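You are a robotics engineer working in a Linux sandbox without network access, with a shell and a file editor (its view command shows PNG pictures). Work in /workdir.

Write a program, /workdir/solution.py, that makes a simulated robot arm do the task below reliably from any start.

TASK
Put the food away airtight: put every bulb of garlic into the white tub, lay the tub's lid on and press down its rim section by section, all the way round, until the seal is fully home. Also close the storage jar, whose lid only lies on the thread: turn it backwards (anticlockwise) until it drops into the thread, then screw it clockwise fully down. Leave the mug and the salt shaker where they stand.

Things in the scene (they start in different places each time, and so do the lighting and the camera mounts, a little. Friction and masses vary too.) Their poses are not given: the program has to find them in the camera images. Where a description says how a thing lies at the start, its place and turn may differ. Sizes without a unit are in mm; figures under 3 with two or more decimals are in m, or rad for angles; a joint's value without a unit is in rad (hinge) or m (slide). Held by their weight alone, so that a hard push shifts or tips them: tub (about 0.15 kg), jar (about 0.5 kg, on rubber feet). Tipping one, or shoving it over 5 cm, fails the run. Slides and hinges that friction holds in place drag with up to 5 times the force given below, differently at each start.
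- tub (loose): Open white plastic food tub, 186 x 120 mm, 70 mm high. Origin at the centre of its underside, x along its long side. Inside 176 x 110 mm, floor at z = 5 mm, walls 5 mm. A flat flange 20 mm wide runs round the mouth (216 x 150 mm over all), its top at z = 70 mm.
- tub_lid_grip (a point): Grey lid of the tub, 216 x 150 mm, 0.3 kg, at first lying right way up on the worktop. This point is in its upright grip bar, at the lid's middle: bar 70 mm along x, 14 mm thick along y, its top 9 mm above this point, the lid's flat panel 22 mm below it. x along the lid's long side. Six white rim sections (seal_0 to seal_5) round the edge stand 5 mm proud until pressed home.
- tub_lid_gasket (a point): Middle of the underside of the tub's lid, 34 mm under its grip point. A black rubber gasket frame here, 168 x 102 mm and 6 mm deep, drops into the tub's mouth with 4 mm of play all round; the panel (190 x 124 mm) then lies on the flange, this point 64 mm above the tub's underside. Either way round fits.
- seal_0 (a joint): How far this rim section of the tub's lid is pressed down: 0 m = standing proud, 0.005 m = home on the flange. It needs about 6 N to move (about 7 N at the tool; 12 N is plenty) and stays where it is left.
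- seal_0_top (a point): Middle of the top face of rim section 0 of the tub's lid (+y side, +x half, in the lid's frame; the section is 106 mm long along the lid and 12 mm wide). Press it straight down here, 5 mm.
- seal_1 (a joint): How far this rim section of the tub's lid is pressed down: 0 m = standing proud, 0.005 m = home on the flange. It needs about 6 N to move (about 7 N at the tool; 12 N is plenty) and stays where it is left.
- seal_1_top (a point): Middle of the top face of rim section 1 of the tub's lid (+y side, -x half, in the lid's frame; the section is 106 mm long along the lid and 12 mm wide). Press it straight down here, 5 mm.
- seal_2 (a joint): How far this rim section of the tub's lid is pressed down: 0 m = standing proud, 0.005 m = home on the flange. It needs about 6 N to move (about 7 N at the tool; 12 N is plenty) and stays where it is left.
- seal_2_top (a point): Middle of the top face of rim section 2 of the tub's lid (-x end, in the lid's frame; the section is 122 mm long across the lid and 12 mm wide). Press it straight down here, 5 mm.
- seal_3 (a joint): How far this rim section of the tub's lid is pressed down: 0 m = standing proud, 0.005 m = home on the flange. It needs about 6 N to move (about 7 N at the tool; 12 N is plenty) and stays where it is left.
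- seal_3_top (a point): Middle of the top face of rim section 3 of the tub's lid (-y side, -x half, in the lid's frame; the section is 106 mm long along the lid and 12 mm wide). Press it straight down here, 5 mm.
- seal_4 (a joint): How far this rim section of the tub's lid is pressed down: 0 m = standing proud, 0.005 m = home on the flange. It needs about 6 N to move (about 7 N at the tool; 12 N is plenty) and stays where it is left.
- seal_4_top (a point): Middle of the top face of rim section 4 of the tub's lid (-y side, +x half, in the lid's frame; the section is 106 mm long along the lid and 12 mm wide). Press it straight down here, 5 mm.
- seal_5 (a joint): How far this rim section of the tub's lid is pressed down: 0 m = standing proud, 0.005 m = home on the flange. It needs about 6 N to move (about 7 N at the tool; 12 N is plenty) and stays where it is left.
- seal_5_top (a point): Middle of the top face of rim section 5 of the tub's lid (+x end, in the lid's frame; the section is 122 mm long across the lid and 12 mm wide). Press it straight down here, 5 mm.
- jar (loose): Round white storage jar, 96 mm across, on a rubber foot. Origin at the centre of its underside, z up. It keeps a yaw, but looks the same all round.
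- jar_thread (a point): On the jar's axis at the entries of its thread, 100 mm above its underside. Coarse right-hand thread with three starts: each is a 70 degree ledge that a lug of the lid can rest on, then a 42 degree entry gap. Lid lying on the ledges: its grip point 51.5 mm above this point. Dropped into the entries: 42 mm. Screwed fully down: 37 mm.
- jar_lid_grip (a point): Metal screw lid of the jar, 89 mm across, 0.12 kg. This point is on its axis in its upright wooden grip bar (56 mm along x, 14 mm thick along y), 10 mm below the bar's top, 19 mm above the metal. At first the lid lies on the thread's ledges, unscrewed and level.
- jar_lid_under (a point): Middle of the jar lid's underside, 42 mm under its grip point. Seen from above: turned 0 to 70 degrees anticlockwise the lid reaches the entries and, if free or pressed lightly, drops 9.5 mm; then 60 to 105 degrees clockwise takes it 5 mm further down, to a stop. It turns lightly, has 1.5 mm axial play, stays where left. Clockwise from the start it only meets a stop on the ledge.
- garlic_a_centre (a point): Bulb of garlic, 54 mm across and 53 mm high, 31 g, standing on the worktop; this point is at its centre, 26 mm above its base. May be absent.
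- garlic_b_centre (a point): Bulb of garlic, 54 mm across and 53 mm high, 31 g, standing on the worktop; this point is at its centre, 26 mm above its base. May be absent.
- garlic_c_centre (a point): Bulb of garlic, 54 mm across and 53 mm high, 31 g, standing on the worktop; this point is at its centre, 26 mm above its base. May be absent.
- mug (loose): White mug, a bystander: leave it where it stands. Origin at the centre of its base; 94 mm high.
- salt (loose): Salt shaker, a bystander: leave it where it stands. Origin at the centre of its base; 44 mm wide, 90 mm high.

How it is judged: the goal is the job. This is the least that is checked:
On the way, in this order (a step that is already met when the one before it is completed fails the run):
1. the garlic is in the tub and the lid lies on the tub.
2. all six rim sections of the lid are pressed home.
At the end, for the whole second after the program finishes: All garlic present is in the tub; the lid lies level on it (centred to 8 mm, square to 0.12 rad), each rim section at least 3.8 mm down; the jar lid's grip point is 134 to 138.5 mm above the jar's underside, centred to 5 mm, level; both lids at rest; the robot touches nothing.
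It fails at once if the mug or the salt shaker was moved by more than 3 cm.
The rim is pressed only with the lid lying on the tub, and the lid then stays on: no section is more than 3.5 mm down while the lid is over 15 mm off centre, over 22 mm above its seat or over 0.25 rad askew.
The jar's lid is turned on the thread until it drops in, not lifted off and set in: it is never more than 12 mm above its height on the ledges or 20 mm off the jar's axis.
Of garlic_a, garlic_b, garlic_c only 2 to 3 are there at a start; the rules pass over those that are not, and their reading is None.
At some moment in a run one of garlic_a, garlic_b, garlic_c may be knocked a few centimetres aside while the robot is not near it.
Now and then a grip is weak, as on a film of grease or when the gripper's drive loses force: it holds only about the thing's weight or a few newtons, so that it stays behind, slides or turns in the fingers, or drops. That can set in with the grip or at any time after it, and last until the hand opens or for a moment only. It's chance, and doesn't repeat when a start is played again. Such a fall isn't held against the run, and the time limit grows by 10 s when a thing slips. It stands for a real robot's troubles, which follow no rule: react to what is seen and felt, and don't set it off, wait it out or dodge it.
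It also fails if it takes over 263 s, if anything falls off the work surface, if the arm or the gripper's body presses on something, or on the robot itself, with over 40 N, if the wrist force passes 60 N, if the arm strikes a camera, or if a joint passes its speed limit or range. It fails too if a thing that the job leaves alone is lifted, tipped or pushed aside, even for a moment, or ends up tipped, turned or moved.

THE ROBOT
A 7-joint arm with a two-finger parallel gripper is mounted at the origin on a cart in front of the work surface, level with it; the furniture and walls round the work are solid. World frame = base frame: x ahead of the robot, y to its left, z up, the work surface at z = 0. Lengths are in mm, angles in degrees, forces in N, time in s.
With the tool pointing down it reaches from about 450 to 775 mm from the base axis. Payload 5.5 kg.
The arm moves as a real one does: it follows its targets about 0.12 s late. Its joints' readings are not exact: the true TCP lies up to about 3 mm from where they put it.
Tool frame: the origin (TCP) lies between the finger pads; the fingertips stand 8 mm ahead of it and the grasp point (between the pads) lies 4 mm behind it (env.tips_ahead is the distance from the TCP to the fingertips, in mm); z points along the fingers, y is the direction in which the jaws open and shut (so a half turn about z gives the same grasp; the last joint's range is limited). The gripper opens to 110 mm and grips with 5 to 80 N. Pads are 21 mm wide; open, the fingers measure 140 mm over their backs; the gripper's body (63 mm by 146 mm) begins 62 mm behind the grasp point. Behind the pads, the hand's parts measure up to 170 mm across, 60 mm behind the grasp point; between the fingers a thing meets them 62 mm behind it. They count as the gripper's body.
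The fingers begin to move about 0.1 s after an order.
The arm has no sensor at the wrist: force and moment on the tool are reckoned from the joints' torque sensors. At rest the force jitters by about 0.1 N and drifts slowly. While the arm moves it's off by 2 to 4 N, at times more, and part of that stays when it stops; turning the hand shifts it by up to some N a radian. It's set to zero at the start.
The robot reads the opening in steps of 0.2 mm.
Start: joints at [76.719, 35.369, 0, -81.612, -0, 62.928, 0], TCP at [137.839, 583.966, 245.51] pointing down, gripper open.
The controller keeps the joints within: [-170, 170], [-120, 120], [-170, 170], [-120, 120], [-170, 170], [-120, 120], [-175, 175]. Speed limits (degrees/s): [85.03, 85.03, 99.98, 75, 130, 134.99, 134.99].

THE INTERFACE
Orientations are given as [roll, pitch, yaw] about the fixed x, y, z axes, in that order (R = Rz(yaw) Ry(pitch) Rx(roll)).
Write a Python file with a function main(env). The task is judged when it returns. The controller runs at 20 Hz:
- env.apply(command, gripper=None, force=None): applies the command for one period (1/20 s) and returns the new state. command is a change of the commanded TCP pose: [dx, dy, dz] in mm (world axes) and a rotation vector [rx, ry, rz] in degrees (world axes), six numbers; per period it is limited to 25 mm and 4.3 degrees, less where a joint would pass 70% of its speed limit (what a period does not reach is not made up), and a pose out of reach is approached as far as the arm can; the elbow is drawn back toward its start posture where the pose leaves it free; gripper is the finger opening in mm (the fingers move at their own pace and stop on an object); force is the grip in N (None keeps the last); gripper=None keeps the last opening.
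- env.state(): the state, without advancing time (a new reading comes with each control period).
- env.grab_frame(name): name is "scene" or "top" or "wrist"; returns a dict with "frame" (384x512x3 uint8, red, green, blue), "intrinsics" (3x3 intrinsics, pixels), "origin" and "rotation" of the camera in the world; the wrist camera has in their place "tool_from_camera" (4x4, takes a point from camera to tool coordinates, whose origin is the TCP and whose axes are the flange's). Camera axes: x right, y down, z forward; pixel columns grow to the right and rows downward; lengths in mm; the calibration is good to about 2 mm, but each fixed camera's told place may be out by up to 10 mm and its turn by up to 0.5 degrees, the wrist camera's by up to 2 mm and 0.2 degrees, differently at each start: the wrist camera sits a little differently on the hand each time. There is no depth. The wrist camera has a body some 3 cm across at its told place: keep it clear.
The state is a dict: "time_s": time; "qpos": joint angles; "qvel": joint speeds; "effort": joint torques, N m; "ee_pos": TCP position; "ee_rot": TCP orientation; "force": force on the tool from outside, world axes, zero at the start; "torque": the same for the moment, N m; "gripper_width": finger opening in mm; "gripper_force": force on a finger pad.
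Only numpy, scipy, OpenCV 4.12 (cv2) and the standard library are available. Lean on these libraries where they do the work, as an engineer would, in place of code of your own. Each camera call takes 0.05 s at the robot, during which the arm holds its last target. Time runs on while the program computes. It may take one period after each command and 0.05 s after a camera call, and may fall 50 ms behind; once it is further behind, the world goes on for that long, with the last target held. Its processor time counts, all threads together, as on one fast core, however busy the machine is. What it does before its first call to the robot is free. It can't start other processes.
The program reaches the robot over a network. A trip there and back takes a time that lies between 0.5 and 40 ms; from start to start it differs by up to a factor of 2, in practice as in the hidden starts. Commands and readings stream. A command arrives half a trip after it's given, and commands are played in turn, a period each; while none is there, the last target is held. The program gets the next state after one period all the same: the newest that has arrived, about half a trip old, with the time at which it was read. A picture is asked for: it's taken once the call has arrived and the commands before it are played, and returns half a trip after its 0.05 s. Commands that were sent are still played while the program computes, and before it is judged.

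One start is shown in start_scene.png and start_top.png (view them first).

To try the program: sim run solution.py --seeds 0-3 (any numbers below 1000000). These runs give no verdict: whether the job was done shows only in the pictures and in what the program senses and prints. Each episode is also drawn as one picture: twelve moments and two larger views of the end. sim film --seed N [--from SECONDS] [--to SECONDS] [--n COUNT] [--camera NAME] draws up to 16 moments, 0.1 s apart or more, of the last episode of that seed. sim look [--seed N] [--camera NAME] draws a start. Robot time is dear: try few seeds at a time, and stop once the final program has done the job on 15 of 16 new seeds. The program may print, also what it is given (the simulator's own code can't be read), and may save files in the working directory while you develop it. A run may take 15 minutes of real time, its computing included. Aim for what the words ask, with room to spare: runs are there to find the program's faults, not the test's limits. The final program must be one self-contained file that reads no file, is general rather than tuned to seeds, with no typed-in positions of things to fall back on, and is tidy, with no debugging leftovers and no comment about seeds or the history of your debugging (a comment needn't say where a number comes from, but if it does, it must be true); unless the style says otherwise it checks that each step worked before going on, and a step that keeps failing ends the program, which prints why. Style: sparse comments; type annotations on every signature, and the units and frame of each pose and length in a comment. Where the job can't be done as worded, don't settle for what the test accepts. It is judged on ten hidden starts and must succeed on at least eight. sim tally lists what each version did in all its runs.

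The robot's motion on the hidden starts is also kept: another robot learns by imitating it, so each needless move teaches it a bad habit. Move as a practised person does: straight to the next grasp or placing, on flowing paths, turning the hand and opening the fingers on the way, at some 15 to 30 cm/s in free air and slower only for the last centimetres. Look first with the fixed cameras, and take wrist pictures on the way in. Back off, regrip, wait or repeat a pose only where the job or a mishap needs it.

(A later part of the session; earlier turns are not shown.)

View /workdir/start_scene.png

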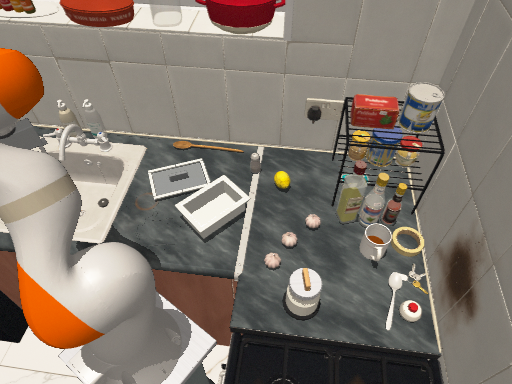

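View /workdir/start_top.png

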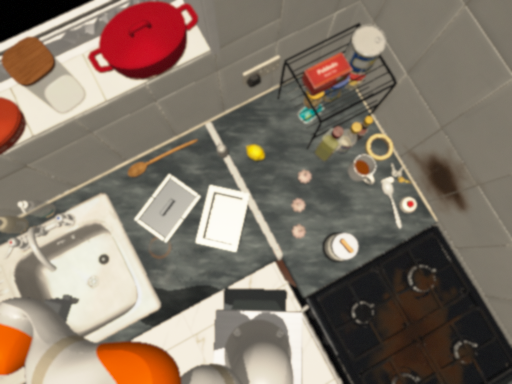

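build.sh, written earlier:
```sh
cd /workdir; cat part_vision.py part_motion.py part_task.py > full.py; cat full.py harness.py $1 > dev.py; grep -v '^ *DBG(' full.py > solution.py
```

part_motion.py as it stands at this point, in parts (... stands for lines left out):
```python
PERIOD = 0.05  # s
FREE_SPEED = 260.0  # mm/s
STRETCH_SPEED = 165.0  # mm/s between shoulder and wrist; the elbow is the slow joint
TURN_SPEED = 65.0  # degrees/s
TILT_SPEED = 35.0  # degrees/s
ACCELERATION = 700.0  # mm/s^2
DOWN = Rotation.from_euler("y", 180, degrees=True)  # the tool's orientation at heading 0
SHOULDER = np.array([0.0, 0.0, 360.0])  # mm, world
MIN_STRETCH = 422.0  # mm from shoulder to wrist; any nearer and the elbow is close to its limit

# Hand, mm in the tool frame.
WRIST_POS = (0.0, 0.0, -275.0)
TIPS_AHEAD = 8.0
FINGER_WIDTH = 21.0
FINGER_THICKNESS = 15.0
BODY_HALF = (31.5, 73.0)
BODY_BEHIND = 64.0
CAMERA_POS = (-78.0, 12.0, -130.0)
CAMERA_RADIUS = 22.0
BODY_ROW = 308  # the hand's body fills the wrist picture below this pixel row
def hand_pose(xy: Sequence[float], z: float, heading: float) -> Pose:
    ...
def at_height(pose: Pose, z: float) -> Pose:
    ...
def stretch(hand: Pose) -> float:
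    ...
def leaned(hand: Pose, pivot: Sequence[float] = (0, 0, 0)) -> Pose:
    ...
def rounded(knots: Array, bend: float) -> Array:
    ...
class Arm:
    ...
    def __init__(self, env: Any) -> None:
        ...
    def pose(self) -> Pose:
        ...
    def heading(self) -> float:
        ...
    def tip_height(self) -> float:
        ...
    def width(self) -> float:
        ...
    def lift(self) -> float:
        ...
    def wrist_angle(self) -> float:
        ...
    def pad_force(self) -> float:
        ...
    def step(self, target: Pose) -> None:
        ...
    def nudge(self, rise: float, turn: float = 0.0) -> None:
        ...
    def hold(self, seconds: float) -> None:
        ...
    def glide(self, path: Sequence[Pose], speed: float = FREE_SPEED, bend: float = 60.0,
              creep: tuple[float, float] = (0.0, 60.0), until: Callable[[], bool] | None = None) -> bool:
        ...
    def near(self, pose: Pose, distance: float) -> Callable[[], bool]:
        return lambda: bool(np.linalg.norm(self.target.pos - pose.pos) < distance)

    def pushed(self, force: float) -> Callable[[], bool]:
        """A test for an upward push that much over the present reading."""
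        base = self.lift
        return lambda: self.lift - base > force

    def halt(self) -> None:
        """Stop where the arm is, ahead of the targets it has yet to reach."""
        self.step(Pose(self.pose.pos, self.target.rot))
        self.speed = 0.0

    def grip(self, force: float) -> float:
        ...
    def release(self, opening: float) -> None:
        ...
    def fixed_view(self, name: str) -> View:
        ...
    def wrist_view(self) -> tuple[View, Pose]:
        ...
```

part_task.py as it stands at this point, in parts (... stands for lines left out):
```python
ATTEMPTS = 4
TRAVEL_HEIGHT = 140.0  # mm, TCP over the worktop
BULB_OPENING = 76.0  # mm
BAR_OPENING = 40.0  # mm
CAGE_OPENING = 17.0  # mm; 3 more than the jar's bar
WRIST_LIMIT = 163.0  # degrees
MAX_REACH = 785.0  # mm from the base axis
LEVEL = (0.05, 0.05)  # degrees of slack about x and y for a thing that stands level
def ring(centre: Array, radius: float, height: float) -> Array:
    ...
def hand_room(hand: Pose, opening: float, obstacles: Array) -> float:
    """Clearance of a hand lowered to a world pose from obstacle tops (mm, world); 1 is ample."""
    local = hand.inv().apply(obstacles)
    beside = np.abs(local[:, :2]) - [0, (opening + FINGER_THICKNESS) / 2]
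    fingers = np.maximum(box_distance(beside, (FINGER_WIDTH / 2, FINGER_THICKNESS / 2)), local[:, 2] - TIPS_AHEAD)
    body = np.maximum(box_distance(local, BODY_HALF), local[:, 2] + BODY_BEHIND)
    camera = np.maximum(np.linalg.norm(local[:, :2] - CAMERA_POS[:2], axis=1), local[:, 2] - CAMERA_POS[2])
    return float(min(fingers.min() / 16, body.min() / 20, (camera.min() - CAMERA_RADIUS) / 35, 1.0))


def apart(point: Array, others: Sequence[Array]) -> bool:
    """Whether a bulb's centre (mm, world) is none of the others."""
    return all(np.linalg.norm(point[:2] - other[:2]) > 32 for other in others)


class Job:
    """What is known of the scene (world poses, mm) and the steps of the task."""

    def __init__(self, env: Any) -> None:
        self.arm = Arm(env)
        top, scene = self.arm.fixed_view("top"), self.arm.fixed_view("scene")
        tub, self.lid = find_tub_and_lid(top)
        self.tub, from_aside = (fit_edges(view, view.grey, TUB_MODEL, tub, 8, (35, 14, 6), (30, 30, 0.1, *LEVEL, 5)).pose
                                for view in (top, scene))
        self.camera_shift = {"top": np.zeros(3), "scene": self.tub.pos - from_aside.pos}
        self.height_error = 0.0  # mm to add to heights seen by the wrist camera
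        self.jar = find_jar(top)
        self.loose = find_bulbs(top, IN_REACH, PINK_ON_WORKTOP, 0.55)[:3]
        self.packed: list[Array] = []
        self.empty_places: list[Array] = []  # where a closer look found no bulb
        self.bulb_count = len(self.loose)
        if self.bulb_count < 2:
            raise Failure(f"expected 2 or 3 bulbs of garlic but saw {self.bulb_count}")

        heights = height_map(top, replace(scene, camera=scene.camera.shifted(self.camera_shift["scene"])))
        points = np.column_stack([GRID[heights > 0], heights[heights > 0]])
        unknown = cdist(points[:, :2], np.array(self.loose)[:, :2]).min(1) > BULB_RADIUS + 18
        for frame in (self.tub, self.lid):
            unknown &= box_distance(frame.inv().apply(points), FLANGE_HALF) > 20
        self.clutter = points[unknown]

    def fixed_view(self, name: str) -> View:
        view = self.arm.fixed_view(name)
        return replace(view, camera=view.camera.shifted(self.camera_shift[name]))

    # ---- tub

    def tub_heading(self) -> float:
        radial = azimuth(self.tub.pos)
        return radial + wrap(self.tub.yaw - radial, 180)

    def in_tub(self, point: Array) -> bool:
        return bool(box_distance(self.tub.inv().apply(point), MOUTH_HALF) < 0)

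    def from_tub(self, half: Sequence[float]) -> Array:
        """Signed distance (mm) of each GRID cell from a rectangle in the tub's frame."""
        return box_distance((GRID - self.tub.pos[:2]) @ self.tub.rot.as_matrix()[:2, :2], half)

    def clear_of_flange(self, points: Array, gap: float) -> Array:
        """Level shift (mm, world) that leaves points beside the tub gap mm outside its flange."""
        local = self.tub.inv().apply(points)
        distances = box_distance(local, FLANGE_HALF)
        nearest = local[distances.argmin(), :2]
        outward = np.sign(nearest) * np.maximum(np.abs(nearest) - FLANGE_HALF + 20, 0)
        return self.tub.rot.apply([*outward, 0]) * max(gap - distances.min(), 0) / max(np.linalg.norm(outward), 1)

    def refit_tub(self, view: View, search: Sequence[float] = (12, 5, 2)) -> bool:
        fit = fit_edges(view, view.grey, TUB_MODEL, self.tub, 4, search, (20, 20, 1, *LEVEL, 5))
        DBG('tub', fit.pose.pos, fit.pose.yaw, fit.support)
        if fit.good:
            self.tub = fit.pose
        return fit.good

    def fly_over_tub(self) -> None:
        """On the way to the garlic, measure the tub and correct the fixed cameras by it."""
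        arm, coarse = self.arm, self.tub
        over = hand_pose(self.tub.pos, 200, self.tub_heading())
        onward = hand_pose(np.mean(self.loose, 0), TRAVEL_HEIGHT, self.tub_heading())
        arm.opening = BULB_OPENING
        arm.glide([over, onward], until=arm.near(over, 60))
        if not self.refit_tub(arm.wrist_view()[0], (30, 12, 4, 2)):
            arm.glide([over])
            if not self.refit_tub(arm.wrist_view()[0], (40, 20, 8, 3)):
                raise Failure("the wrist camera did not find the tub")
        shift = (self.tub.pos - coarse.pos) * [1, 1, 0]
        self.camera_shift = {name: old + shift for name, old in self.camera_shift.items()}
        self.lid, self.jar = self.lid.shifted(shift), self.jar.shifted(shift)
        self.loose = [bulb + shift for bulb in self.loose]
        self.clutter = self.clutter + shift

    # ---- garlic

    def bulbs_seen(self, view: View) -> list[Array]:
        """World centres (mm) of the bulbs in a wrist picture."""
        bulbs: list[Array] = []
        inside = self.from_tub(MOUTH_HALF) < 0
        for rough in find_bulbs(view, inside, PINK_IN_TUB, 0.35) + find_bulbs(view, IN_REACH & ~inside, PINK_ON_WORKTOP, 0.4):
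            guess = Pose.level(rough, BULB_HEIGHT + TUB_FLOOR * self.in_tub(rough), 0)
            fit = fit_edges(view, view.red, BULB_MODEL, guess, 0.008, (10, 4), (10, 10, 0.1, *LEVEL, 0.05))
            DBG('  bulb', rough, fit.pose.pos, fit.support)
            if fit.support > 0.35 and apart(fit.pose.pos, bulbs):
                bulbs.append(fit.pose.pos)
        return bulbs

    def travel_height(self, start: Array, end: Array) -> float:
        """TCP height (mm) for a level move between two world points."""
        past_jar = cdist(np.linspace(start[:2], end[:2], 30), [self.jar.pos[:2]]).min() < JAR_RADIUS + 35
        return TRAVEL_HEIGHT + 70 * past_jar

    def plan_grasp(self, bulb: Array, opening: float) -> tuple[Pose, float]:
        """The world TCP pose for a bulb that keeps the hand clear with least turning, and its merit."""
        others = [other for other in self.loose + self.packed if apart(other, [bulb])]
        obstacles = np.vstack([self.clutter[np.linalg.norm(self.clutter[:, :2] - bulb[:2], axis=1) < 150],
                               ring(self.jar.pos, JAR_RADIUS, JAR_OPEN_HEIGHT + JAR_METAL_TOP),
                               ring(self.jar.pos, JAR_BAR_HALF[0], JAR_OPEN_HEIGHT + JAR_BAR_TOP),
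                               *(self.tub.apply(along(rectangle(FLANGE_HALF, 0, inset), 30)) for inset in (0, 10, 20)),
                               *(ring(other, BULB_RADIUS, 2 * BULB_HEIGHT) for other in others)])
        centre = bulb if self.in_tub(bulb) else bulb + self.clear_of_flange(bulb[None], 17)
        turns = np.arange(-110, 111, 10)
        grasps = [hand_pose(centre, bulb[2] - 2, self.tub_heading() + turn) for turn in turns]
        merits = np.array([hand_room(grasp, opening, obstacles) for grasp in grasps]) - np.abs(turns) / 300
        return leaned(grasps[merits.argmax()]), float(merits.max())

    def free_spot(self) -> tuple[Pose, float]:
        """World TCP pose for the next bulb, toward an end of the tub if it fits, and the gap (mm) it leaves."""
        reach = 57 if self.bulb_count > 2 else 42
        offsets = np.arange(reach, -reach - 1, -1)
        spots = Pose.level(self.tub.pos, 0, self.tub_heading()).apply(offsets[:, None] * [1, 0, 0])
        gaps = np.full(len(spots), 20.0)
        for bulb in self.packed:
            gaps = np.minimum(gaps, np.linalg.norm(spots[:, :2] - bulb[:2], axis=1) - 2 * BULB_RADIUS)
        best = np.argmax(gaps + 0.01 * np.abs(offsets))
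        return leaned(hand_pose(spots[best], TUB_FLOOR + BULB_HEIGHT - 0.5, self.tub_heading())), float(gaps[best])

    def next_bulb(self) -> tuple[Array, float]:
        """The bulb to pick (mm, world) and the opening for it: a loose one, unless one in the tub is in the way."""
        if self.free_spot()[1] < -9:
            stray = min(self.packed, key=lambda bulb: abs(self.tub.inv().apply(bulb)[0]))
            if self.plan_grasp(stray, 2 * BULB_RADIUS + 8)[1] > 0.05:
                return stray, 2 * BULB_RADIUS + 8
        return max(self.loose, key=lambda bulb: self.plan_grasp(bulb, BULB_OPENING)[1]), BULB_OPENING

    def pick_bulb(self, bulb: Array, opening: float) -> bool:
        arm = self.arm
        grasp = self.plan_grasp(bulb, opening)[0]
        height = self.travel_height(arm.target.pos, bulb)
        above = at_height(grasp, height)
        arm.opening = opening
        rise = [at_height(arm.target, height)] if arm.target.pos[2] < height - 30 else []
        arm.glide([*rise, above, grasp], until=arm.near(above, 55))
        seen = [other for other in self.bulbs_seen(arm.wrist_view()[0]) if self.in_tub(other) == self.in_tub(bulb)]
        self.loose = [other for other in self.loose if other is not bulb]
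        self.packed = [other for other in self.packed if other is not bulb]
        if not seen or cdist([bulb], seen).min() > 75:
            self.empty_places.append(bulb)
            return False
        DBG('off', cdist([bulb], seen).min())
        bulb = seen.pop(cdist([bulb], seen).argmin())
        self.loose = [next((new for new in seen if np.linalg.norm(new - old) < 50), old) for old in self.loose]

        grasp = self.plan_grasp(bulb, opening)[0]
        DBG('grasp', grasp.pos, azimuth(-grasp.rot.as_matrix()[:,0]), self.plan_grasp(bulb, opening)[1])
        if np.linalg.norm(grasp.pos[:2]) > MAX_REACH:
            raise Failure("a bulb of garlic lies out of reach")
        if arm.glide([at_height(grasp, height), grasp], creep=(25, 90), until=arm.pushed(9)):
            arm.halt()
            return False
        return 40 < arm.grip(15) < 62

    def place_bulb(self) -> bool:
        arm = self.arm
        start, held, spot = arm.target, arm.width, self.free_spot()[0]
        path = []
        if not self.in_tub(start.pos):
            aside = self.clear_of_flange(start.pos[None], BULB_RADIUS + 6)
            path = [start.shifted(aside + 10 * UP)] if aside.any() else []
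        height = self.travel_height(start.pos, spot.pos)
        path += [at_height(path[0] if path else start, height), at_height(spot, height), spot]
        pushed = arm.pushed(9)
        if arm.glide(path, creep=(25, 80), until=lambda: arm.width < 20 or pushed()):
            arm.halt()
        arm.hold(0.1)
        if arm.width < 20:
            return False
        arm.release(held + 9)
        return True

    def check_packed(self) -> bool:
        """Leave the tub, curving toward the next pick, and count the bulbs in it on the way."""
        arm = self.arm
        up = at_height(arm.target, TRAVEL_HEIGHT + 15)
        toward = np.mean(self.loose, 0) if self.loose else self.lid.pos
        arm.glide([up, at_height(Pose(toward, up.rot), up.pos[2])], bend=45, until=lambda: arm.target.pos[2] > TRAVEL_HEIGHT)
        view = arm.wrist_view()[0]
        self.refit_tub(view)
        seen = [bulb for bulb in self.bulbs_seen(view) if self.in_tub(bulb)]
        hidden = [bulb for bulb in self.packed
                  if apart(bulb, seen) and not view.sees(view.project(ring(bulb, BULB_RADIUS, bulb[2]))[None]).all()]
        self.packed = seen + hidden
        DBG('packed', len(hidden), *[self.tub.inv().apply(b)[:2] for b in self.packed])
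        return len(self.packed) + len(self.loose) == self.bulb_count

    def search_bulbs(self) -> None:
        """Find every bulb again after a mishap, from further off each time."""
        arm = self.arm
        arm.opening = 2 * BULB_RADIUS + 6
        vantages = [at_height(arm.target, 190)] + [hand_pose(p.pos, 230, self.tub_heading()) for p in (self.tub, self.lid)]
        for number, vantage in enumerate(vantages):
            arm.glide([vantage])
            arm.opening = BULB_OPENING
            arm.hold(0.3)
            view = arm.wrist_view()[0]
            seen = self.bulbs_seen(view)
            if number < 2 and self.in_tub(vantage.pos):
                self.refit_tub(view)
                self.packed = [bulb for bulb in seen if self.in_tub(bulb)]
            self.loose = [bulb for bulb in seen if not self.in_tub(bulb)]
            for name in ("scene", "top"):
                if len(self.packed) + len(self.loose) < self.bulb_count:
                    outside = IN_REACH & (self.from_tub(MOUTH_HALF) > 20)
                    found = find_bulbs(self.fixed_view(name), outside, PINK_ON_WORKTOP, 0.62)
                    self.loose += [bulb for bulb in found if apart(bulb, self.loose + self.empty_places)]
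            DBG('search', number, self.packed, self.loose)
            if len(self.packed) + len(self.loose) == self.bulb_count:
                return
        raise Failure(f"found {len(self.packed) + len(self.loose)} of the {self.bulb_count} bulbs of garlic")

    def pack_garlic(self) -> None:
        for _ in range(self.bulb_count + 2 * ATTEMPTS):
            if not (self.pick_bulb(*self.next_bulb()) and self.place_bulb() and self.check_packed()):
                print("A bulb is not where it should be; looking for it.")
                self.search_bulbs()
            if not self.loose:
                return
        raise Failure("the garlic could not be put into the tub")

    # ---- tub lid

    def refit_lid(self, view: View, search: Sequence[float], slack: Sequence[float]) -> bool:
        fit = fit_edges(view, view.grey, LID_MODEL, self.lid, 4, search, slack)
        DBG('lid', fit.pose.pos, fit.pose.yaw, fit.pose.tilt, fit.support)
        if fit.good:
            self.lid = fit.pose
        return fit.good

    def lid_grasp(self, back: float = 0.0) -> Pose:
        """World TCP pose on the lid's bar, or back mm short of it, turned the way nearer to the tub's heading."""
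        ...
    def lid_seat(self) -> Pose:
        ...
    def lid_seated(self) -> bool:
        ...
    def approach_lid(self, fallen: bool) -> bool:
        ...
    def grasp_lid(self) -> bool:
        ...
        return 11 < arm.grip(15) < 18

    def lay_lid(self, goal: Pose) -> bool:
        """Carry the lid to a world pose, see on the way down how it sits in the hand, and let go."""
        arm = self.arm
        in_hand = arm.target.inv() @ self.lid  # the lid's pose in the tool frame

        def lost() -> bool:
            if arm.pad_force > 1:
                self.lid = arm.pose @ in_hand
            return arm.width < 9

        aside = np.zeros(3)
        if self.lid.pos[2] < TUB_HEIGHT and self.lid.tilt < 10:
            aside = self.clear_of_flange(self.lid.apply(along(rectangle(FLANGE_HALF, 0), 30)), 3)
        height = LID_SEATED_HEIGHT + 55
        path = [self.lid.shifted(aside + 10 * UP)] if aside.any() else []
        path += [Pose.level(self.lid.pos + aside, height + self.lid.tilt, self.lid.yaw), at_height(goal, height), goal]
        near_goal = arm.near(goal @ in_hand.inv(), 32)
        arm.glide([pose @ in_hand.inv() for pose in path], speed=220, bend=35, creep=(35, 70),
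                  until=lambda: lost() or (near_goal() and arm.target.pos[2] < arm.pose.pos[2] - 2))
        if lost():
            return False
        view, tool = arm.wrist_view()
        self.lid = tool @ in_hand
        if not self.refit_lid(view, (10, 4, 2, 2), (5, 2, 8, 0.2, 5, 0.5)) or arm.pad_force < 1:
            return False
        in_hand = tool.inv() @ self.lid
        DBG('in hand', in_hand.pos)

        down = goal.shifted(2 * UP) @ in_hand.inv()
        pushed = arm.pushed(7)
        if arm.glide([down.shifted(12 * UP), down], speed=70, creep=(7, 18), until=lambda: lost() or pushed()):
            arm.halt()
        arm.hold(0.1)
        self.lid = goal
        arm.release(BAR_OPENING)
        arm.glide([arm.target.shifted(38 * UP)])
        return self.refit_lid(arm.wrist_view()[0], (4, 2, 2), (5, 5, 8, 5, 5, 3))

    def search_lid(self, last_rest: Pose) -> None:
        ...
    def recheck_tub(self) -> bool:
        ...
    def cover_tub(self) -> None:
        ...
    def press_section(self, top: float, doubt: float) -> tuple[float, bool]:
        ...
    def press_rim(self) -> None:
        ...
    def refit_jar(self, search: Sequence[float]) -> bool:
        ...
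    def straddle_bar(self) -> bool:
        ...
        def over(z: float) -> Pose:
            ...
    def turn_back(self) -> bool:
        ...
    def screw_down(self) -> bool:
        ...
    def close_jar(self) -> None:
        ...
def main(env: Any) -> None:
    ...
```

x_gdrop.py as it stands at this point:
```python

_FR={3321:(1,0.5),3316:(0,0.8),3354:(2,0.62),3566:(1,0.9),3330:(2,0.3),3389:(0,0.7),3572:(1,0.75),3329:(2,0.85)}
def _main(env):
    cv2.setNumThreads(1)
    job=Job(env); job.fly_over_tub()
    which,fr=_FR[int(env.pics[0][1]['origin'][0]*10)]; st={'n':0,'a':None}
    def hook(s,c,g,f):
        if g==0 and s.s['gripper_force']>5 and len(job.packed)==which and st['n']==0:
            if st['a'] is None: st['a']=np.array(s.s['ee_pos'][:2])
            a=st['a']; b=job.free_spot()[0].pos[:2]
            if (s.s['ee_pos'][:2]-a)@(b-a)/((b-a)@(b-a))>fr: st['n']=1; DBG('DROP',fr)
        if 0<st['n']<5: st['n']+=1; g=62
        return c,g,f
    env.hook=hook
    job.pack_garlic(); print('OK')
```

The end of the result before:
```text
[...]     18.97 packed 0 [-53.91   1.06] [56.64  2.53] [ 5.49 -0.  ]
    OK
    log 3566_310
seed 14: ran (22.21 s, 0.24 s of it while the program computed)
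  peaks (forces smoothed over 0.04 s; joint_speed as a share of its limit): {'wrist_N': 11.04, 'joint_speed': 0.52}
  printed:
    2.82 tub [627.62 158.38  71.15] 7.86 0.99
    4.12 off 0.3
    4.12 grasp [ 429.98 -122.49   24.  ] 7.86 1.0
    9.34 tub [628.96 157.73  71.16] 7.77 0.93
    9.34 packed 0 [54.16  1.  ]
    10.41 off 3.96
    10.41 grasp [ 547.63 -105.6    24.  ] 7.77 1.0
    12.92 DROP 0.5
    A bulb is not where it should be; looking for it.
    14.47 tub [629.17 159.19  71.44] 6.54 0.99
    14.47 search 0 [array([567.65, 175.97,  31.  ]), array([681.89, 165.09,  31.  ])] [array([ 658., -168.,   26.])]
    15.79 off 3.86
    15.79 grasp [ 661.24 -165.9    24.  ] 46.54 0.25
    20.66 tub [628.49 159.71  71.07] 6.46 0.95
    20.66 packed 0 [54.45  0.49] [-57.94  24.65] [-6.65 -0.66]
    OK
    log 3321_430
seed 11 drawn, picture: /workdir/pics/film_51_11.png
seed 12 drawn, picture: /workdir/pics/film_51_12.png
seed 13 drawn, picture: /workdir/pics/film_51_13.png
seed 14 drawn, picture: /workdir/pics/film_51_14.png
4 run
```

```bash
cd /workdir; python3 - <<'E'
s=open('part_motion.py').read()
s=s.replace('''        self.step(Pose(self.pose.pos, self.target.rot))
        self.speed = 0.0
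''','''        lead = np.linalg.norm(self.target.pos - self.pose.pos)
        self.step(Pose(self.pose.pos, self.target.rot))
        self.speed = 0.0
        if lead > 10:  # the controller may drop part of so long a step
            self.hold(0.35)
            self.target = self.pose
''')
s=s.replace('''    def halt(self) -> None:''','''    def emptied(self) -> Callable[[], bool]:
        """A test for the loss of what the fingers now hold."""
        held = self.width
        return lambda: self.pad_force < 0.05 and abs(self.width - held) > 2 or self.width < held / 2

    def halt(self) -> None:''')
open('part_motion.py','w').write(s)
s=open('part_task.py').read()
old=s[s.index("        pushed = arm.pushed(9)\n        if arm.glide(path, creep=(25, 80)"):s.index("        arm.release(held + 9)")]
new='''        # Should the bulb fall, fingers that stay this far apart will not come down on top of it.
        arm.opening = held - 10
        pushed, emptied = arm.pushed(9), arm.emptied()
        if arm.glide(path, creep=(35, 100), until=lambda: emptied() or pushed()):
            arm.halt()
        arm.hold(0.1)
        DBG('carried', held, arm.width, arm.pad_force)
        if emptied():
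            return False
'''
s=s.replace(old,new)
s=s.replace('''        def lost() -> bool:
            if arm.pad_force > 1:
                self.lid = arm.pose @ in_hand
            return arm.width < 9
''','''        emptied = arm.emptied()

        def lost() -> bool:
            if arm.pad_force > 1:
                self.lid = arm.pose @ in_hand
            return emptied()
''').replace("in the tool frame\n\n        emptied","in the tool frame\n        emptied")
s=s.replace('''        if lost():
            return False
        view, tool''','''        if lost():
            arm.halt()
            return False
        view, tool''')
open('part_task.py','w').write(s)
s=open('x_gdrop.py').read()
s=s.replace("if g==0 and s.s['gripper_force']>5","if g<50 and s.s['gripper_force']>5").replace("3354:(2,0.62),3566:(1,0.9)","3354:(0,0.97),3566:(1,0.35)").replace("3321:(1,0.5)","3321:(0,0.25)")
open('x_gdrop.py','w').write(s)
E
sh build.sh x_gdrop.py; sim run dev.py --seeds 11-14 | grep -v "  bulb"
```

```text
seed 11: ran (20.52 s, 0.23 s of it while the program computed)
  peaks (forces smoothed over 0.04 s; joint_speed as a share of its limit): {'wrist_N': 10.95, 'joint_speed': 0.46}
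  printed:
    2.85 tub [555.9   69.56  72.08] -11.88 0.79
    3.76 off 2.65
    3.76 grasp [ 441.69 -135.87   24.  ] -11.88 1.0
    6.57 DROP 0.8
    7.22 carried 50.34 40.41 0.0
    A bulb is not where it should be; looking for it.
    8.17 tub [556.71  72.72  70.64] -10.57 0.93
    8.17 search 0 [array([598.28,  77.51,  31.  ])] [array([ 649.46, -126.67,   26.  ]), array([ 560.48, -152.51,   26.  ])]
    9.03 off 4.21
    9.03 grasp [ 561.31 -156.63   24.01] -10.57 1.0
    12.69 carried 51.55 51.55 15.0
    13.59 tub [556.77  71.43  72.71] -10.49 0.94
    13.59 packed 0 [-57.24   1.22] [38.25 13.09]
    14.46 off 2.91
    14.46 grasp [ 651.55 -130.87   24.  ] -0.49 0.97
    18.07 carried 50.34 50.34 15.0
    18.98 tub [555.92  73.47  72.79] -10.45 1.0
    18.98 packed 0 [-57.66   1.06] [40.8  12.42] [-7.73 -0.66]
    OK
    log 3316_421
seed 12: ran (21.28 s, 0.24 s of it while the program computed)
  peaks (forces smoothed over 0.04 s; joint_speed as a share of its limit): {'wrist_N': 6.56, 'joint_speed': 0.46}
  printed:
    2.56 tub [516.49 138.81  71.34] -7.68 1.0
    3.57 off 3.83
    3.57 grasp [ 438.12 -102.25   24.  ] -7.68 1.0
    6.67 DROP 0.97
    7.33 carried 52.27 42.35 0.0
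    A bulb is not where it should be; looking for it.
    8.47 tub [518.13 138.13  71.65] -7.79 0.95
    8.47 search 0 [array([572.73, 152.37,  31.  ])] [array([ 643.04, -101.46,   26.  ]), array([553.  , -99.76,  26.  ])]
    9.49 off 3.35
    9.49 grasp [ 645.01 -104.17   24.  ] -7.79 1.0
    13.41 carried 50.82 50.82 15.0
    14.31 tub [517.61 137.17  71.43] -7.78 0.98
    14.31 packed 0 [-55.32   1.31] [50.9  21.07]
    15.18 off 1.12
    15.18 grasp [ 553.56 -103.35   24.  ] -7.78 1.0
    18.84 carried 50.58 50.58 15.0
    19.74 tub [518.39 137.85  71.42] -8.01 1.0
    19.74 packed 0 [62.23 27.92] [-55.29   1.15] [0.09 0.34]
    OK
    log 3354_364
seed 13: ran (29.33 s, 0.24 s of it while the program computed)
  peaks (forces smoothed over 0.04 s; joint_speed as a share of its limit): {'wrist_N': 11.16, 'joint_speed': 0.47}
  printed:
    2.87 tub [525.38  56.03  71.86] -5.61 0.99
    3.62 off 2.87
    3.62 grasp [ 539.55 -113.66   24.  ] -5.61 0.97
    7.04 carried 51.55 51.55 15.0
    7.94 tub [527.36  53.32  69.95] -5.83 0.91
    7.94 packed 0 [56.02  2.73]
    8.81 off 5.33
    8.81 grasp [ 440.39 -159.92   24.  ] -5.83 1.0
    11.12 DROP 0.35
    11.78 carried 50.82 40.9 0.0
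    A bulb is not where it should be; looking for it.
    12.62 search 0 [array([583.37,  50.34,  31.  ])] [array([392.05, -34.52,  26.  ]), array([ 658., -100.,   26.])]
    13.86 off 4.25
    13.86 grasp [ 661.76 -101.98   24.  ] -15.83 0.97
    16.18 carried 51.3 41.38 0.0
    A bulb is not where it should be; looking for it.
    17.32 search 0 [array([583.37,  50.34,  31.  ])] [array([665.46, -78.6 ,  26.  ]), array([386., -32.,  26.])]
    17.51 off 0.15
    17.51 grasp [665.43 -78.74  24.  ] -75.83 0.66
    22.12 carried 52.27 52.27 15.0
    23.02 tub [527.12  53.36  69.55] -6.37 0.98
    23.02 packed 0 [54.08  2.55] [-55.69  -1.32]
    23.34 off 6.59
    23.34 grasp [392.58 -32.31  24.  ] -6.37 -0.88
    26.86 carried 51.79 51.79 15.0
    27.76 tub [526.64  53.47  69.53] -6.38 1.0
    27.76 packed 0 [-53.8   -0.95] [56.2   2.57] [ 0.39 -0.92]
    OK
    log 3566_310
seed 14: stopped at 20.35 s: the force at the wrist passed 60 N (20.35 s, 0.3 s of it while the program computed)
  peaks (forces smoothed over 0.04 s; joint_speed as a share of its limit): {'wrist_N': 100.62, 'joint_speed': 0.49}
  printed:
    2.83 tub [627.62 158.37  71.16] 7.86 0.99
    4.13 off 0.26
    4.13 grasp [ 430.01 -122.53   24.  ] 7.86 1.0
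    6.55 DROP 0.25
    7.20 carried 50.82 40.9 0.0
    A bulb is not where it should be; looking for it.
    8.05 search 0 [] [array([ 545.39, -107.03,   26.  ]), array([ 659.92, -166.74,   26.  ]), array([608.54,  56.5 ,  26.  ])]
    8.57 off 0.72
    8.57 grasp [ 546.09 -106.89   24.  ] 7.86 1.0
    12.47 carried 50.34 50.34 15.0
    13.38 tub [629.18 158.13  71.15] 7.44 0.93
    13.38 packed 0 [55.93  0.76]
    14.59 off 1.65
    14.59 grasp [ 660.53 -165.28   24.  ] 47.44 0.31
    18.60 carried 50.34 50.34 15.0
    19.50 tub [629.15 157.45  71.03] 7.54 0.98
    19.50 packed 0 [53.42  0.99] [-57.89   0.48]
    19.77 off 2.27
    19.77 grasp [608.67  56.5   24.  ] 7.54 -1.26
seed 11 drawn, picture: /workdir/pics/film_55_11.png
seed 12 drawn, picture: /workdir/pics/film_55_12.png
seed 13 drawn, picture: /workdir/pics/film_55_13.png
seed 14 drawn, picture: /workdir/pics/film_55_14.png
4 run
```

```bash
cd /workdir; sim film --seed 14 --from 19.5 --to 20.35 --n 6 --camera wrist
```

```text
picture: /workdir/pics/part_2_14.png
```

View /workdir/pics/part_2_14.png

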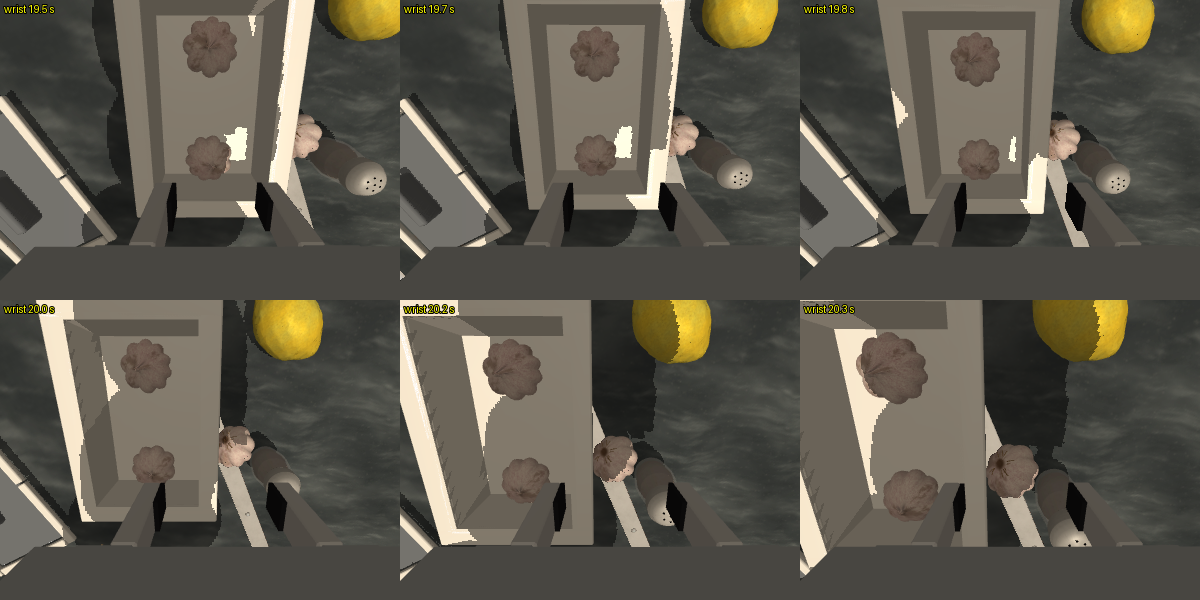

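```bash
cd /workdir; python3 - <<'E'
s=open('part_task.py').read()
s=s.replace('''    return float(min(fingers.min() / 16, body.min() / 20, (camera.min() - CAMERA_RADIUS) / 35, 1.0))
''','''    rooms = np.array([fingers.min() / 16, body.min() / 20, (camera.min() - CAMERA_RADIUS) / 35])
    return float(min(rooms.min(), 1.0) + np.minimum(rooms - [0.3, 0, 0], 0) @ [4, 1, 1])
''')
s=s.replace('''        turns = np.arange(-110, 111, 10)
        grasps = [hand_pose(centre, bulb[2] - 2, self.tub_heading() + turn) for turn in turns]
        merits = np.array([hand_room(grasp, opening, obstacles) for grasp in grasps]) - np.abs(turns) / 300
''','''        turns, lifts = np.reshape(np.meshgrid(np.arange(-110, 111, 10), (0, 7)), (2, -1))
        grasps = [hand_pose(centre, bulb[2] - 2 + lift, self.tub_heading() + turn) for turn, lift in zip(turns, lifts)]
        merits = np.array([hand_room(grasp, opening, obstacles) for grasp in grasps]) - np.abs(turns) / 300 - lifts / 15
''')
s=s.replace('''        grasp = self.plan_grasp(bulb, opening)[0]
        DBG('grasp', grasp.pos, azimuth(-grasp.rot.as_matrix()[:,0]), self.plan_grasp(bulb, opening)[1])''','''        grasp, merit = self.plan_grasp(bulb, opening)
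        DBG('grasp', grasp.pos, azimuth(-grasp.rot.as_matrix()[:,0]), merit)''')
s=s.replace('''        if arm.glide([at_height(grasp, height), grasp], creep=(25, 90), until=arm.pushed(9)):
''','''        creep = (25, 90) if merit > -0.5 else (85, 20)  # feel the way in where the hand may not fit
        pushed = arm.pushed(9)
        if arm.glide([at_height(grasp, height), grasp], creep=creep, until=lambda: pushed() or arm.pad_force > 3):
''')
open('part_task.py','w').write(s)
E
sh build.sh x_gdrop.py; sim run dev.py --seeds 14 | grep -v "  bulb"
```

```text
seed 14: ran (48.1 s, 0.38 s of it while the program computed)
  peaks (forces smoothed over 0.04 s; joint_speed as a share of its limit): {'wrist_N': 39.35, 'joint_speed': 0.49}
  printed:
    2.84 tub [627.62 158.38  71.16] 7.86 0.99
    4.15 off 0.34
    4.15 grasp [ 429.9  -122.61   24.  ] 7.86 1.0
    6.57 DROP 0.25
    7.22 carried 50.82 40.9 0.0
    A bulb is not where it should be; looking for it.
    8.07 search 0 [] [array([ 545.54, -107.08,   26.  ]), array([ 659.88, -166.81,   26.  ]), array([608.87,  56.81,  26.  ])]
    8.64 off 0.7
    8.64 grasp [ 546.23 -106.95   24.  ] 7.86 1.0
    12.55 carried 50.34 50.34 15.0
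    13.45 tub [629.17 158.09  71.15] 7.46 0.93
    13.45 packed 0 [55.72  0.97]
    14.67 off 1.72
    14.67 grasp [ 660.51 -165.24   24.  ] 47.46 0.31
    18.68 carried 50.34 50.34 15.0
    19.57 tub [629.14 157.41  71.03] 7.57 0.98
    19.57 packed 0 [53.14  1.18] [-57.85   0.49]
    19.79 off 2.63
    19.79 grasp [608.39  56.58  24.  ] 7.57 -4.81
    A bulb is not where it should be; looking for it.
    22.56 search 0 [array([681.67, 165.58,  31.  ]), array([571.73, 150.27,  31.  ])] [array([608.93,  57.45,  26.  ])]
    22.67 off 0.04
    22.67 grasp [608.89  57.46  24.  ] 7.57 -4.54
    A bulb is not where it should be; looking for it.
    25.98 search 0 [array([681.67, 165.58,  31.  ]), array([571.73, 150.27,  31.  ])] [array([608.9 ,  57.49,  26.  ])]
    26.09 off 0.03
    26.09 grasp [608.88  57.49  24.  ] 7.57 -4.54
    A bulb is not where it should be; looking for it.
    29.41 search 0 [array([681.67, 165.58,  31.  ]), array([571.73, 150.27,  31.  ])] [array([608.96,  57.48,  26.  ])]
    29.52 off 0.12
    29.52 grasp [608.85  57.53  24.  ] 7.57 -4.53
    A bulb is not where it should be; looking for it.
    32.83 search 0 [array([681.67, 165.58,  31.  ]), array([571.73, 150.27,  31.  ])] [array([608.9 ,  57.48,  26.  ])]
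    32.95 off 0.1
    32.95 grasp [608.81  57.5   24.  ] 7.57 -4.54
    A bulb is not where it should be; looking for it.
    36.26 search 0 [array([681.67, 165.58,  31.  ]), array([571.73, 150.27,  31.  ])] [array([608.99,  57.53,  26.  ])]
    36.38 off 0.17
    36.38 grasp [608.82  57.5   24.  ] 7.57 -4.54
    A bulb is not where it should be; looking for it.
    39.69 search 0 [array([681.67, 165.58,  31.  ]), array([571.73, 150.27,  31.  ])] [array([608.8 ,  57.56,  26.  ])]
    39.81 off 0.01
    39.81 grasp [608.81  57.55  24.  ] 7.57 -4.52
    A bulb is not where it should be; looking for it.
    43.12 search 0 [array([681.67, 165.58,  31.  ]), array([571.73, 150.27,  31.  ])] [array([608.87,  57.39,  26.  ])]
    43.23 off 0.17
    43.23 grasp [608.84  57.56  24.  ] 7.57 -4.52
    A bulb is not where it should be; looking for it.
    46.55 search 0 [array([681.67, 165.58,  31.  ]), array([571.73, 150.27,  31.  ])] [array([608.86,  57.62,  26.  ])]
    Traceback (most recent call last):
      File "/workdir/dev.py", line 1196, in main
        try: _main(_E)
             ~~~~~^^^^
      File "/workdir/dev.py", line 1216, in _main
        job.pack_garlic(); print('OK')
        ~~~~~~~~~~~~~~~^^
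      File "/workdir/dev.py", line 897, in pack_garlic
        raise Failure("the garlic could not be put into the tub")
    program.Failure: the garlic could not be put into the tub
    
    log 3321_430
seed 14 drawn, picture: /workdir/pics/film_56_14.png
1 run
```

```bash
cd /workdir; cat > t18.py <<'E'
exec(open('t5.py').read())
import full
full.DBG=lambda *a:None
p=load('3321_430')[1]
class E:
    def state(s): return p[0][2]
    def grab_frame(s,n): return p[0][1] if n=='top' else p[1][1]
j=Job(E()); sh=np.array([629,157.5,0])-j.tub.pos*[1,1,0]; j.clutter=j.clutter+sh; j.tub=Pose.level((629,157.5),71,7.5)
b=np.array([608.8,57.5,26]); c=j.clutter[np.linalg.norm(j.clutter[:,:2]-b[:2],axis=1)<150]
im=np.zeros((76,76),np.uint8)
for q in c: im[int((q[0]-b[0])/4+38),int((q[1]-b[1])/4+38)]=min(q[2],250)
for r in im[18:52:2,12:42]: print(' '.join('%3d'%x if x else '  .' for x in r))
tubp=np.vstack([j.tub.apply(along(rectangle(FLANGE_HALF, 0, i), 30)) for i in (0,10,20)])
for t in range(-110,111,20):
    g=hand_pose(b,31,7.5+t); print(t,round(hand_room(g,76,c),2),round(hand_room(g,76,tubp),2))
E
python3 t18.py
```

```text
  .   .   .   .   .   .   .   .   .   .   .   .   .   .   .   .   .   .   .   .   .   .   .   .   .   .   .   .   .   .
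  .   .   .   .   .   .   .   .   .   .   .   .   .   .   .   .   .   .   .   .   .   .   .  33   .   .   .   .   .   .
  .   .   .   .   .   .   .   .   .   .   .   .   .   .   .   .   .   .   . 250 250 250 250 250   .   .   .   .   .   .
  .   .   .   .   .   .   .   .   .   .   .   .   .   .   .   .   .   . 250 250 250 250 250 250   .   .   .   .   .   .
  .   .   .   .   .   .   .   .   .   .   .   .   .   .   .   .   .   . 250 250 250 250 250 250   .   .   .   .   .   .
  .   .   .   .   .   .   .   .   .   .   .   .   .   .   .   .   .   .   . 250 250 250 243 250 250   .   .   .   .   .
  .   .   .   .   .   .   .   .   .   .   .   .   .   .   .   .   .   .   . 250 250 228 198 183 228   .   .   .   .   .
  .   .   .   .   .   .   .   .   .   .   .   .   .   .   .   .   . 213  93   .   . 198 153 138 183   .   .   .   .   .
  .   .   .   .   .   .   .   .   .   .   .   .   .   .   .   .   .  93  78 168   .   . 123  93 138 183   .   .   .   .
  .   .   .   .   .   .   .   .   .   .   .   .   .   .   .   .   .  78  78  78  63  63  78  63  93 123   .   .   .   .
  .   .   .   .   .   .   .   .   .   .   .   .   .   .   .   .  78  78  78  63  63  63  33  18  48  78   .   .   .   .
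  .   .   .   .   .   .   .   .   .   .   .   .   .   .   .   .  48  48  48  48  48  33   .   .   .  33   .   .   .   .
  .   .   .   .   .   .   .   .   .   .   .   .   .   .   .   .   .   .   .   .   .   .   .   .   .   .  33   .   .   .
  .   .   .   .   .   .   .   .   .   .   .   .   .   .   .   .   .   .   .   .   .   .   .   .   .   .   .   .   .   .
  .   .   .   .   .   .   .   .   .   .   .   .   .   .   .   .   .   .   .   .   .   .   .   .   .   .   .   .   .   .
  .   .   .   .   .   .   .   .   .   .   .   .   .   .   .   .   .   .   .   .   .   .   .   .   .   .   .   .   .   .
  .   .   .   .   .   .   .   .   .   .   .   .   .   .   .   .   .   .   .   .   .   .   .   .   .   .   .   .   .   .
-110 -3.22 -2.71
-90 -6.09 0.69
-70 -6.03 -2.58
-50 -5.07 -2.79
-30 -4.31 -2.98
-10 -3.6 -2.78
10 -4.27 -2.69
30 -3.81 -2.99
50 -2.79 -2.93
70 -3.22 -2.71
90 -6.09 0.69
110 -6.03 -2.58
```

```bash
cd /workdir; python3 - <<'E'
s=open('part_task.py').read()
s=s.replace('''    rooms = np.array([fingers.min() / 16, body.min() / 20, (camera.min() - CAMERA_RADIUS) / 35])
    return float(min(rooms.min(), 1.0) + np.minimum(rooms - [0.3, 0, 0], 0) @ [4, 1, 1])
''','''    return float(min(fingers.min(initial=16) / 16, body.min(initial=20) / 20, (camera.min(initial=99) - CAMERA_RADIUS) / 35))
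''')
old=s[s.index("        obstacles = np.vstack([self.clutter"):s.index("    def free_spot")]
new='''        known = np.vstack([ring(self.jar.pos, JAR_RADIUS, JAR_OPEN_HEIGHT + JAR_METAL_TOP),
                           ring(self.jar.pos, JAR_BAR_HALF[0], JAR_OPEN_HEIGHT + JAR_BAR_TOP),
                           *(self.tub.apply(along(rectangle(FLANGE_HALF, 0, inset), 30)) for inset in (0, 10, 20)),
                           *(ring(other, BULB_RADIUS, 2 * BULB_HEIGHT) for other in others)])
        suspected = self.clutter[np.linalg.norm(self.clutter[:, :2] - bulb[:2], axis=1) < 150]
        centre = bulb if self.in_tub(bulb) else bulb + self.clear_of_flange(bulb[None], 17)
        turns = np.arange(-110, 111, 10)
        grasps = [hand_pose(centre, bulb[2] - 2, self.tub_heading() + turn) for turn in turns]
        sure, unsure = (np.array([hand_room(g, opening, points) for g in grasps]) for points in (known, suspected))
        # The height map errs on the high side, so a clash with a known thing weighs more.
        merits = np.minimum(sure, unsure) + 8 * np.minimum(sure, 0) - np.abs(turns) / 300
        cramped = merits.max() < 0
        return leaned(grasps[merits.argmax()].shifted(7 * cramped * UP)), float(merits.max())

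'''
s=s.replace(old,new)
s=s.replace('''        start, held, spot = arm.target, arm.width, self.free_spot()[0]
        path = []
        if not self.in_tub(start.pos):
''','''        start, held = arm.target, arm.width
        spot, path = at_height(self.free_spot()[0], start.pos[2] + 1.5), []
        if not self.in_tub(start.pos):
            spot = spot.shifted(TUB_FLOOR * UP)
''')
s=s.replace("TUB_FLOOR + BULB_HEIGHT - 0.5, self","TUB_FLOOR + BULB_HEIGHT, self")
old=s[s.index("    def pack_garlic"):s.index("    # ---- tub lid")]
new='''    def pack_garlic(self) -> None:
        misses = 0
        for _ in range(self.bulb_count + 2 * ATTEMPTS):
            before = len(self.packed)
            if not (self.pick_bulb(*self.next_bulb()) and self.place_bulb() and self.check_packed()):
                print("A bulb is not where it should be; looking for it.")
                self.search_bulbs()
            if not self.loose:
                return
            misses = 0 if len(self.packed) > before else misses + 1
            if misses > ATTEMPTS:
                break
        raise Failure("the garlic could not be put into the tub")

'''
s=s.replace(old,new)
open('part_task.py','w').write(s)
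E
sh build.sh x_gdrop.py; sim run dev.py --seeds 14 | grep -v "  bulb"; sh build.sh; sim run dev.py --seeds 15-18 | grep -v "  bulb"
```

```text
seed 14: ran (30.46 s, 0.23 s of it while the program computed)
  peaks (forces smoothed over 0.04 s; joint_speed as a share of its limit): {'wrist_N': 10.22, 'joint_speed': 0.49}
  printed:
    2.80 tub [627.62 158.38  71.15] 7.86 0.99
    4.11 off 0.41
    4.11 grasp [ 429.85 -122.51   24.  ] 7.86 1.0
    6.53 DROP 0.25
    7.17 carried 50.82 40.9 0.0
    A bulb is not where it should be; looking for it.
    8.03 search 0 [] [array([ 545.47, -107.02,   26.  ]), array([ 659.87, -166.76,   26.  ]), array([607.39,  58.98,  26.  ])]
    8.54 off 0.66
    8.54 grasp [ 546.12 -106.89   24.  ] 7.86 1.0
    12.45 carried 50.34 50.34 15.0
    13.35 tub [629.17 158.13  71.14] 7.45 0.93
    13.35 packed 0 [55.76  0.77]
    14.52 off 1.77
    14.52 grasp [ 660.53 -165.19   24.  ] 47.45 0.31
    18.52 carried 50.34 50.34 15.0
    19.43 tub [629.11 157.44  71.  ] 7.55 0.98
    19.43 packed 0 [53.47  1.24] [-58.02  -0.22]
    19.64 off 2.18
    19.64 grasp [608.9   58.85  31.  ] 87.55 -1.75
    28.01 carried 49.85 49.85 14.9
    28.91 tub [628.85 157.97  70.37] 7.49 0.95
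    28.91 packed 0 [-56.3    0.01] [55.03  1.14] [-0.76  0.39]
    OK
    log 3321_430
seed 14 drawn, picture: /workdir/pics/film_57_14.png
1 run
seed 15: ran (39.68 s, 0.24 s of it while the program computed)
  peaks (forces smoothed over 0.04 s; joint_speed as a share of its limit): {'wrist_N': 19.0, 'joint_speed': 0.49}
  printed:
    2.76 tub [485.8   58.49  73.12] -11.66 0.72
    3.88 off 3.57
    3.88 grasp [ 667.38 -114.68   24.  ] -11.66 1.0
    7.49 carried 52.03 52.03 15.0
    8.39 tub [486.51  58.9   73.7 ] -10.83 1.0
    8.39 packed 0 [40.88  0.74]
    9.11 off 3.01
    9.11 grasp [ 436.11 -151.29   24.  ] -10.83 1.0
    12.68 carried 51.06 51.06 15.0
    13.57 tub [486.03  60.04  72.62] -10.81 0.95
    13.57 packed 0 [40.15  1.59] [-40.42   1.17]
    14.43 lid [446.55 311.62  37.59] -46.82 0.0 0.83
    17.65 lid [484.55  70.42 138.23] -12.2 0.06 0.9
    17.65 in hand [ 0.7   2.14 -2.79]
    19.32 lid [485.75  60.67  98.15] -10.73 0.72 0.93
    19.32 seated [-0.39  0.57 -2.48] 0.72 0.07
    19.32 seated [-0.39  0.57 -2.48] 0.72 0.07
    21.77 press 83.41 78.19 5.22 6.12 7.85 9.0
    23.68 press 83.77 78.73 5.04 6.0 8.73 0.0
    25.93 press 84.16 79.0 5.16 6.0 7.67 0.0
    27.98 press 84.5 79.12 5.37 6.11 7.64 0.01
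    30.02 press 84.23 78.96 5.27 6.11 7.89 0.0
    32.23 press 83.43 78.35 5.08 6.12 7.73 3.0
    33.83 jar [ 447.18 -341.5   123.52] -38.57 0.57
    34.34 jar [ 450.89 -337.91  140.23] -38.94 1.0
    35.01 straddle False 130.8
    37.26 screw 105.5 3 2.77 91.67
    38.11 jar [ 451.55 -340.52  136.09] -134.45 1.0
    Done: the garlic is sealed in the tub and the jar is shut.
    log 3386_276
seed 16: ran (49.61 s, 1.52 s of it while the program computed)
  peaks (forces smoothed over 0.04 s; joint_speed as a share of its limit): {'wrist_N': 26.15, 'joint_speed': 0.55}
  printed:
    3.09 tub [574.8   21.27  71.53] -3.85 1.0
    3.80 off 5.03
    3.80 grasp [ 558.99 -146.82   24.  ] -3.85 1.0
    7.21 carried 49.37 49.37 14.99
    8.11 tub [575.85  21.03  70.9 ] -3.78 1.0
    8.11 packed 0 [58.63  1.25]
    8.57 off 1.89
    8.57 grasp [ 644.32 -140.32   24.  ] -3.78 0.85
    12.12 carried 49.13 49.13 15.0
    13.03 tub [575.68  20.52  70.68] -3.95 0.98
    13.03 packed 0 [56.36  1.75] [-53.67   1.83]
    13.98 off 1.73
    13.98 grasp [ 441.61 -156.26   24.  ] 86.05 0.7
    18.24 carried 50.34 50.34 15.0
    19.14 tub [575.62  20.75  70.6 ] -3.94 1.0
    19.14 packed 0 [-52.29   1.93] [57.95  1.83] [-1.3   0.14]
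    20.20 lid [559.41 326.24  34.96] -61.9 0.0 0.99
    The tub's lid is not where it should be; looking for it.
    23.41 fallen [547.18 328.34  34.57] -64.62 0.11 1.0
    23.41 seated [-49.52 304.91 -64.02] 0.11 -60.68
    25.08 confirm [547.03 328.37  34.45] -64.64 0.07 0.99
    28.70 lid [575.49  26.03 136.76] -5.01 0.09 0.91
    28.70 in hand [-0.31  0.55 -5.73]
    30.37 lid [575.41  21.21  97.96] -4.02 0.33 0.93
    30.37 seated [-0.24  0.44 -0.64] 0.33 -0.07
    30.37 seated [-0.24  0.44 -0.64] 0.33 -0.07
    32.78 press 83.65 78.8 4.86 6.11 10.4 0.01
    34.63 press 83.89 78.93 4.96 6.11 8.68 0.01
    36.68 press 84.16 79.29 4.87 6.11 7.83 0.0
    38.53 press 84.38 79.41 4.97 6.11 7.68 0.01
    40.33 press 84.09 79.24 4.85 6.11 8.32 0.01
    42.38 press 83.22 78.9 4.33 6.11 11.42 0.0
    43.63 jar [ 463.04 -278.55  141.32] -50.99 1.0
    44.10 jar [ 463.55 -277.81  141.56] -50.92 1.0
    44.82 straddle False 129.48
    47.22 screw 110.0 3 3.32 113.57
    48.07 jar [ 464.48 -279.08  137.54] -150.96 1.0
    Done: the garlic is sealed in the tub and the jar is shut.
    log 3274_387
seed 17: ran (41.58 s, 0.2 s of it while the program computed)
  peaks (forces smoothed over 0.04 s; joint_speed as a share of its limit): {'wrist_N': 19.25, 'joint_speed': 0.5}
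  printed:
    2.52 tub [499.3  123.62  71.65] -3.31 0.99
    3.63 off 3.73
    3.63 grasp [ 537.54 -135.13   24.  ] -3.31 1.0
    7.35 carried 51.55 51.55 15.0
    8.25 tub [500.8  121.87  70.04] -3.41 0.92
    8.25 packed 0 [43.45  2.99]
    9.12 off 1.97
    9.12 grasp [ 670.27 -110.28   24.  ] -3.41 1.0
    13.13 carried 52.27 52.27 15.0
    14.03 tub [500.74 121.16  69.57] -3.53 1.0
    14.03 packed 0 [41.02  3.07] [-38.93   1.79]
    14.80 lid [418.78 340.89  34.61] 45.58 0.0 0.99
    17.96 lid [498.83 127.02 138.08] -2.15 0.37 0.86
    17.96 in hand [-0.16  0.34 -5.77]
    19.68 lid [500.64 121.23  97.62] -3.58 0.28 0.89
    19.68 seated [-0.1   0.07  0.05] 0.28 -0.05
    19.68 seated [-0.1   0.07  0.05] 0.28 -0.05
    22.08 press 83.52 78.45 5.07 6.12 8.4 3.0
    24.03 press 83.92 78.8 5.12 6.11 8.79 0.0
    26.28 press 84.28 79.07 5.21 6.0 8.21 0.0
    28.13 press 84.19 79.17 5.02 6.04 7.8 0.01
    30.03 press 84.05 78.99 5.06 6.11 7.88 0.0
    32.23 press 83.82 78.69 5.13 6.0 8.83 0.0
    34.28 jar [ 541.4  -388.21  153.41] 68.47 1.0
    34.75 jar [ 542.03 -389.48  154.84] 68.34 1.0
    36.06 straddle True 134.01
    37.16 back 34.5
    39.16 screw 95.5 3 3.04 -51.64
    40.01 jar [ 542.1  -389.31  140.11] 17.22 1.0
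    Done: the garlic is sealed in the tub and the jar is shut.
    log 3513_532
seed 18: ran (43.99 s, 0.5 s of it while the program computed)
  peaks (forces smoothed over 0.04 s; joint_speed as a share of its limit): {'wrist_N': 18.71, 'joint_speed': 0.63}
  printed:
    2.52 tub [444.52 180.46  71.95] -9.63 0.98
    3.73 off 5.26
    3.73 grasp [ 444.41 -122.02   24.  ] -9.63 1.0
    7.60 carried 50.58 50.58 15.0
    8.50 tub [446.09 178.52  71.42] -9.94 1.0
    8.50 packed 0 [41.26  1.74]
    10.07 off 3.79
    10.07 grasp [ 664.81 -160.23   24.  ] 100.06 0.55
    14.58 carried 51.3 51.3 15.0
    15.48 tub [445.34 178.18  71.17] -10.09 1.0
    15.48 packed 0 [-43.28   0.94] [ 25.7  -29.01]
    16.60 lid [538.59 387.89  35.77] 1.25 0.01 0.97
    20.01 lid [447.98 183.91 138.58] -9.74 0.16 0.83
    20.01 in hand [-0.02 -0.14 -5.33]
    21.73 lid [445.53 178.69  98.4 ] -10.13 0.53 0.91
    21.73 seated [ 0.11  0.54 -0.77] 0.53 -0.04
    21.73 seated [ 0.11  0.54 -0.77] 0.53 -0.04
    24.34 press 83.63 78.22 5.41 6.0 7.66 9.0
    26.29 press 83.98 78.78 5.2 6.11 8.0 0.0
    28.49 press 84.31 79.0 5.31 6.11 7.87 0.0
    30.39 press 84.16 79.05 5.11 6.11 8.01 0.0
    32.39 press 83.96 78.83 5.13 6.11 8.55 0.0
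    34.49 press 83.18 78.05 5.13 6.12 8.71 8.0
    36.49 jar [ 519.92 -311.12  150.86] -97.13 1.0
    37.01 jar [ 520.27 -311.07  151.07] -97.02 1.0
    38.33 straddle True 133.93
    39.58 back 35.5
    41.58 screw 95.5 3 3.86 -63.46
    42.42 jar [ 519.52 -310.78  137.35] 33.26 1.0
    Done: the garlic is sealed in the tub and the jar is shut.
    log 3285_313
seed 15 drawn, picture: /workdir/pics/film_61_15.png
seed 16 drawn, picture: /workdir/pics/film_61_16.png
seed 17 drawn, picture: /workdir/pics/film_61_17.png
seed 18 drawn, picture: /workdir/pics/film_61_18.png
4 run
```

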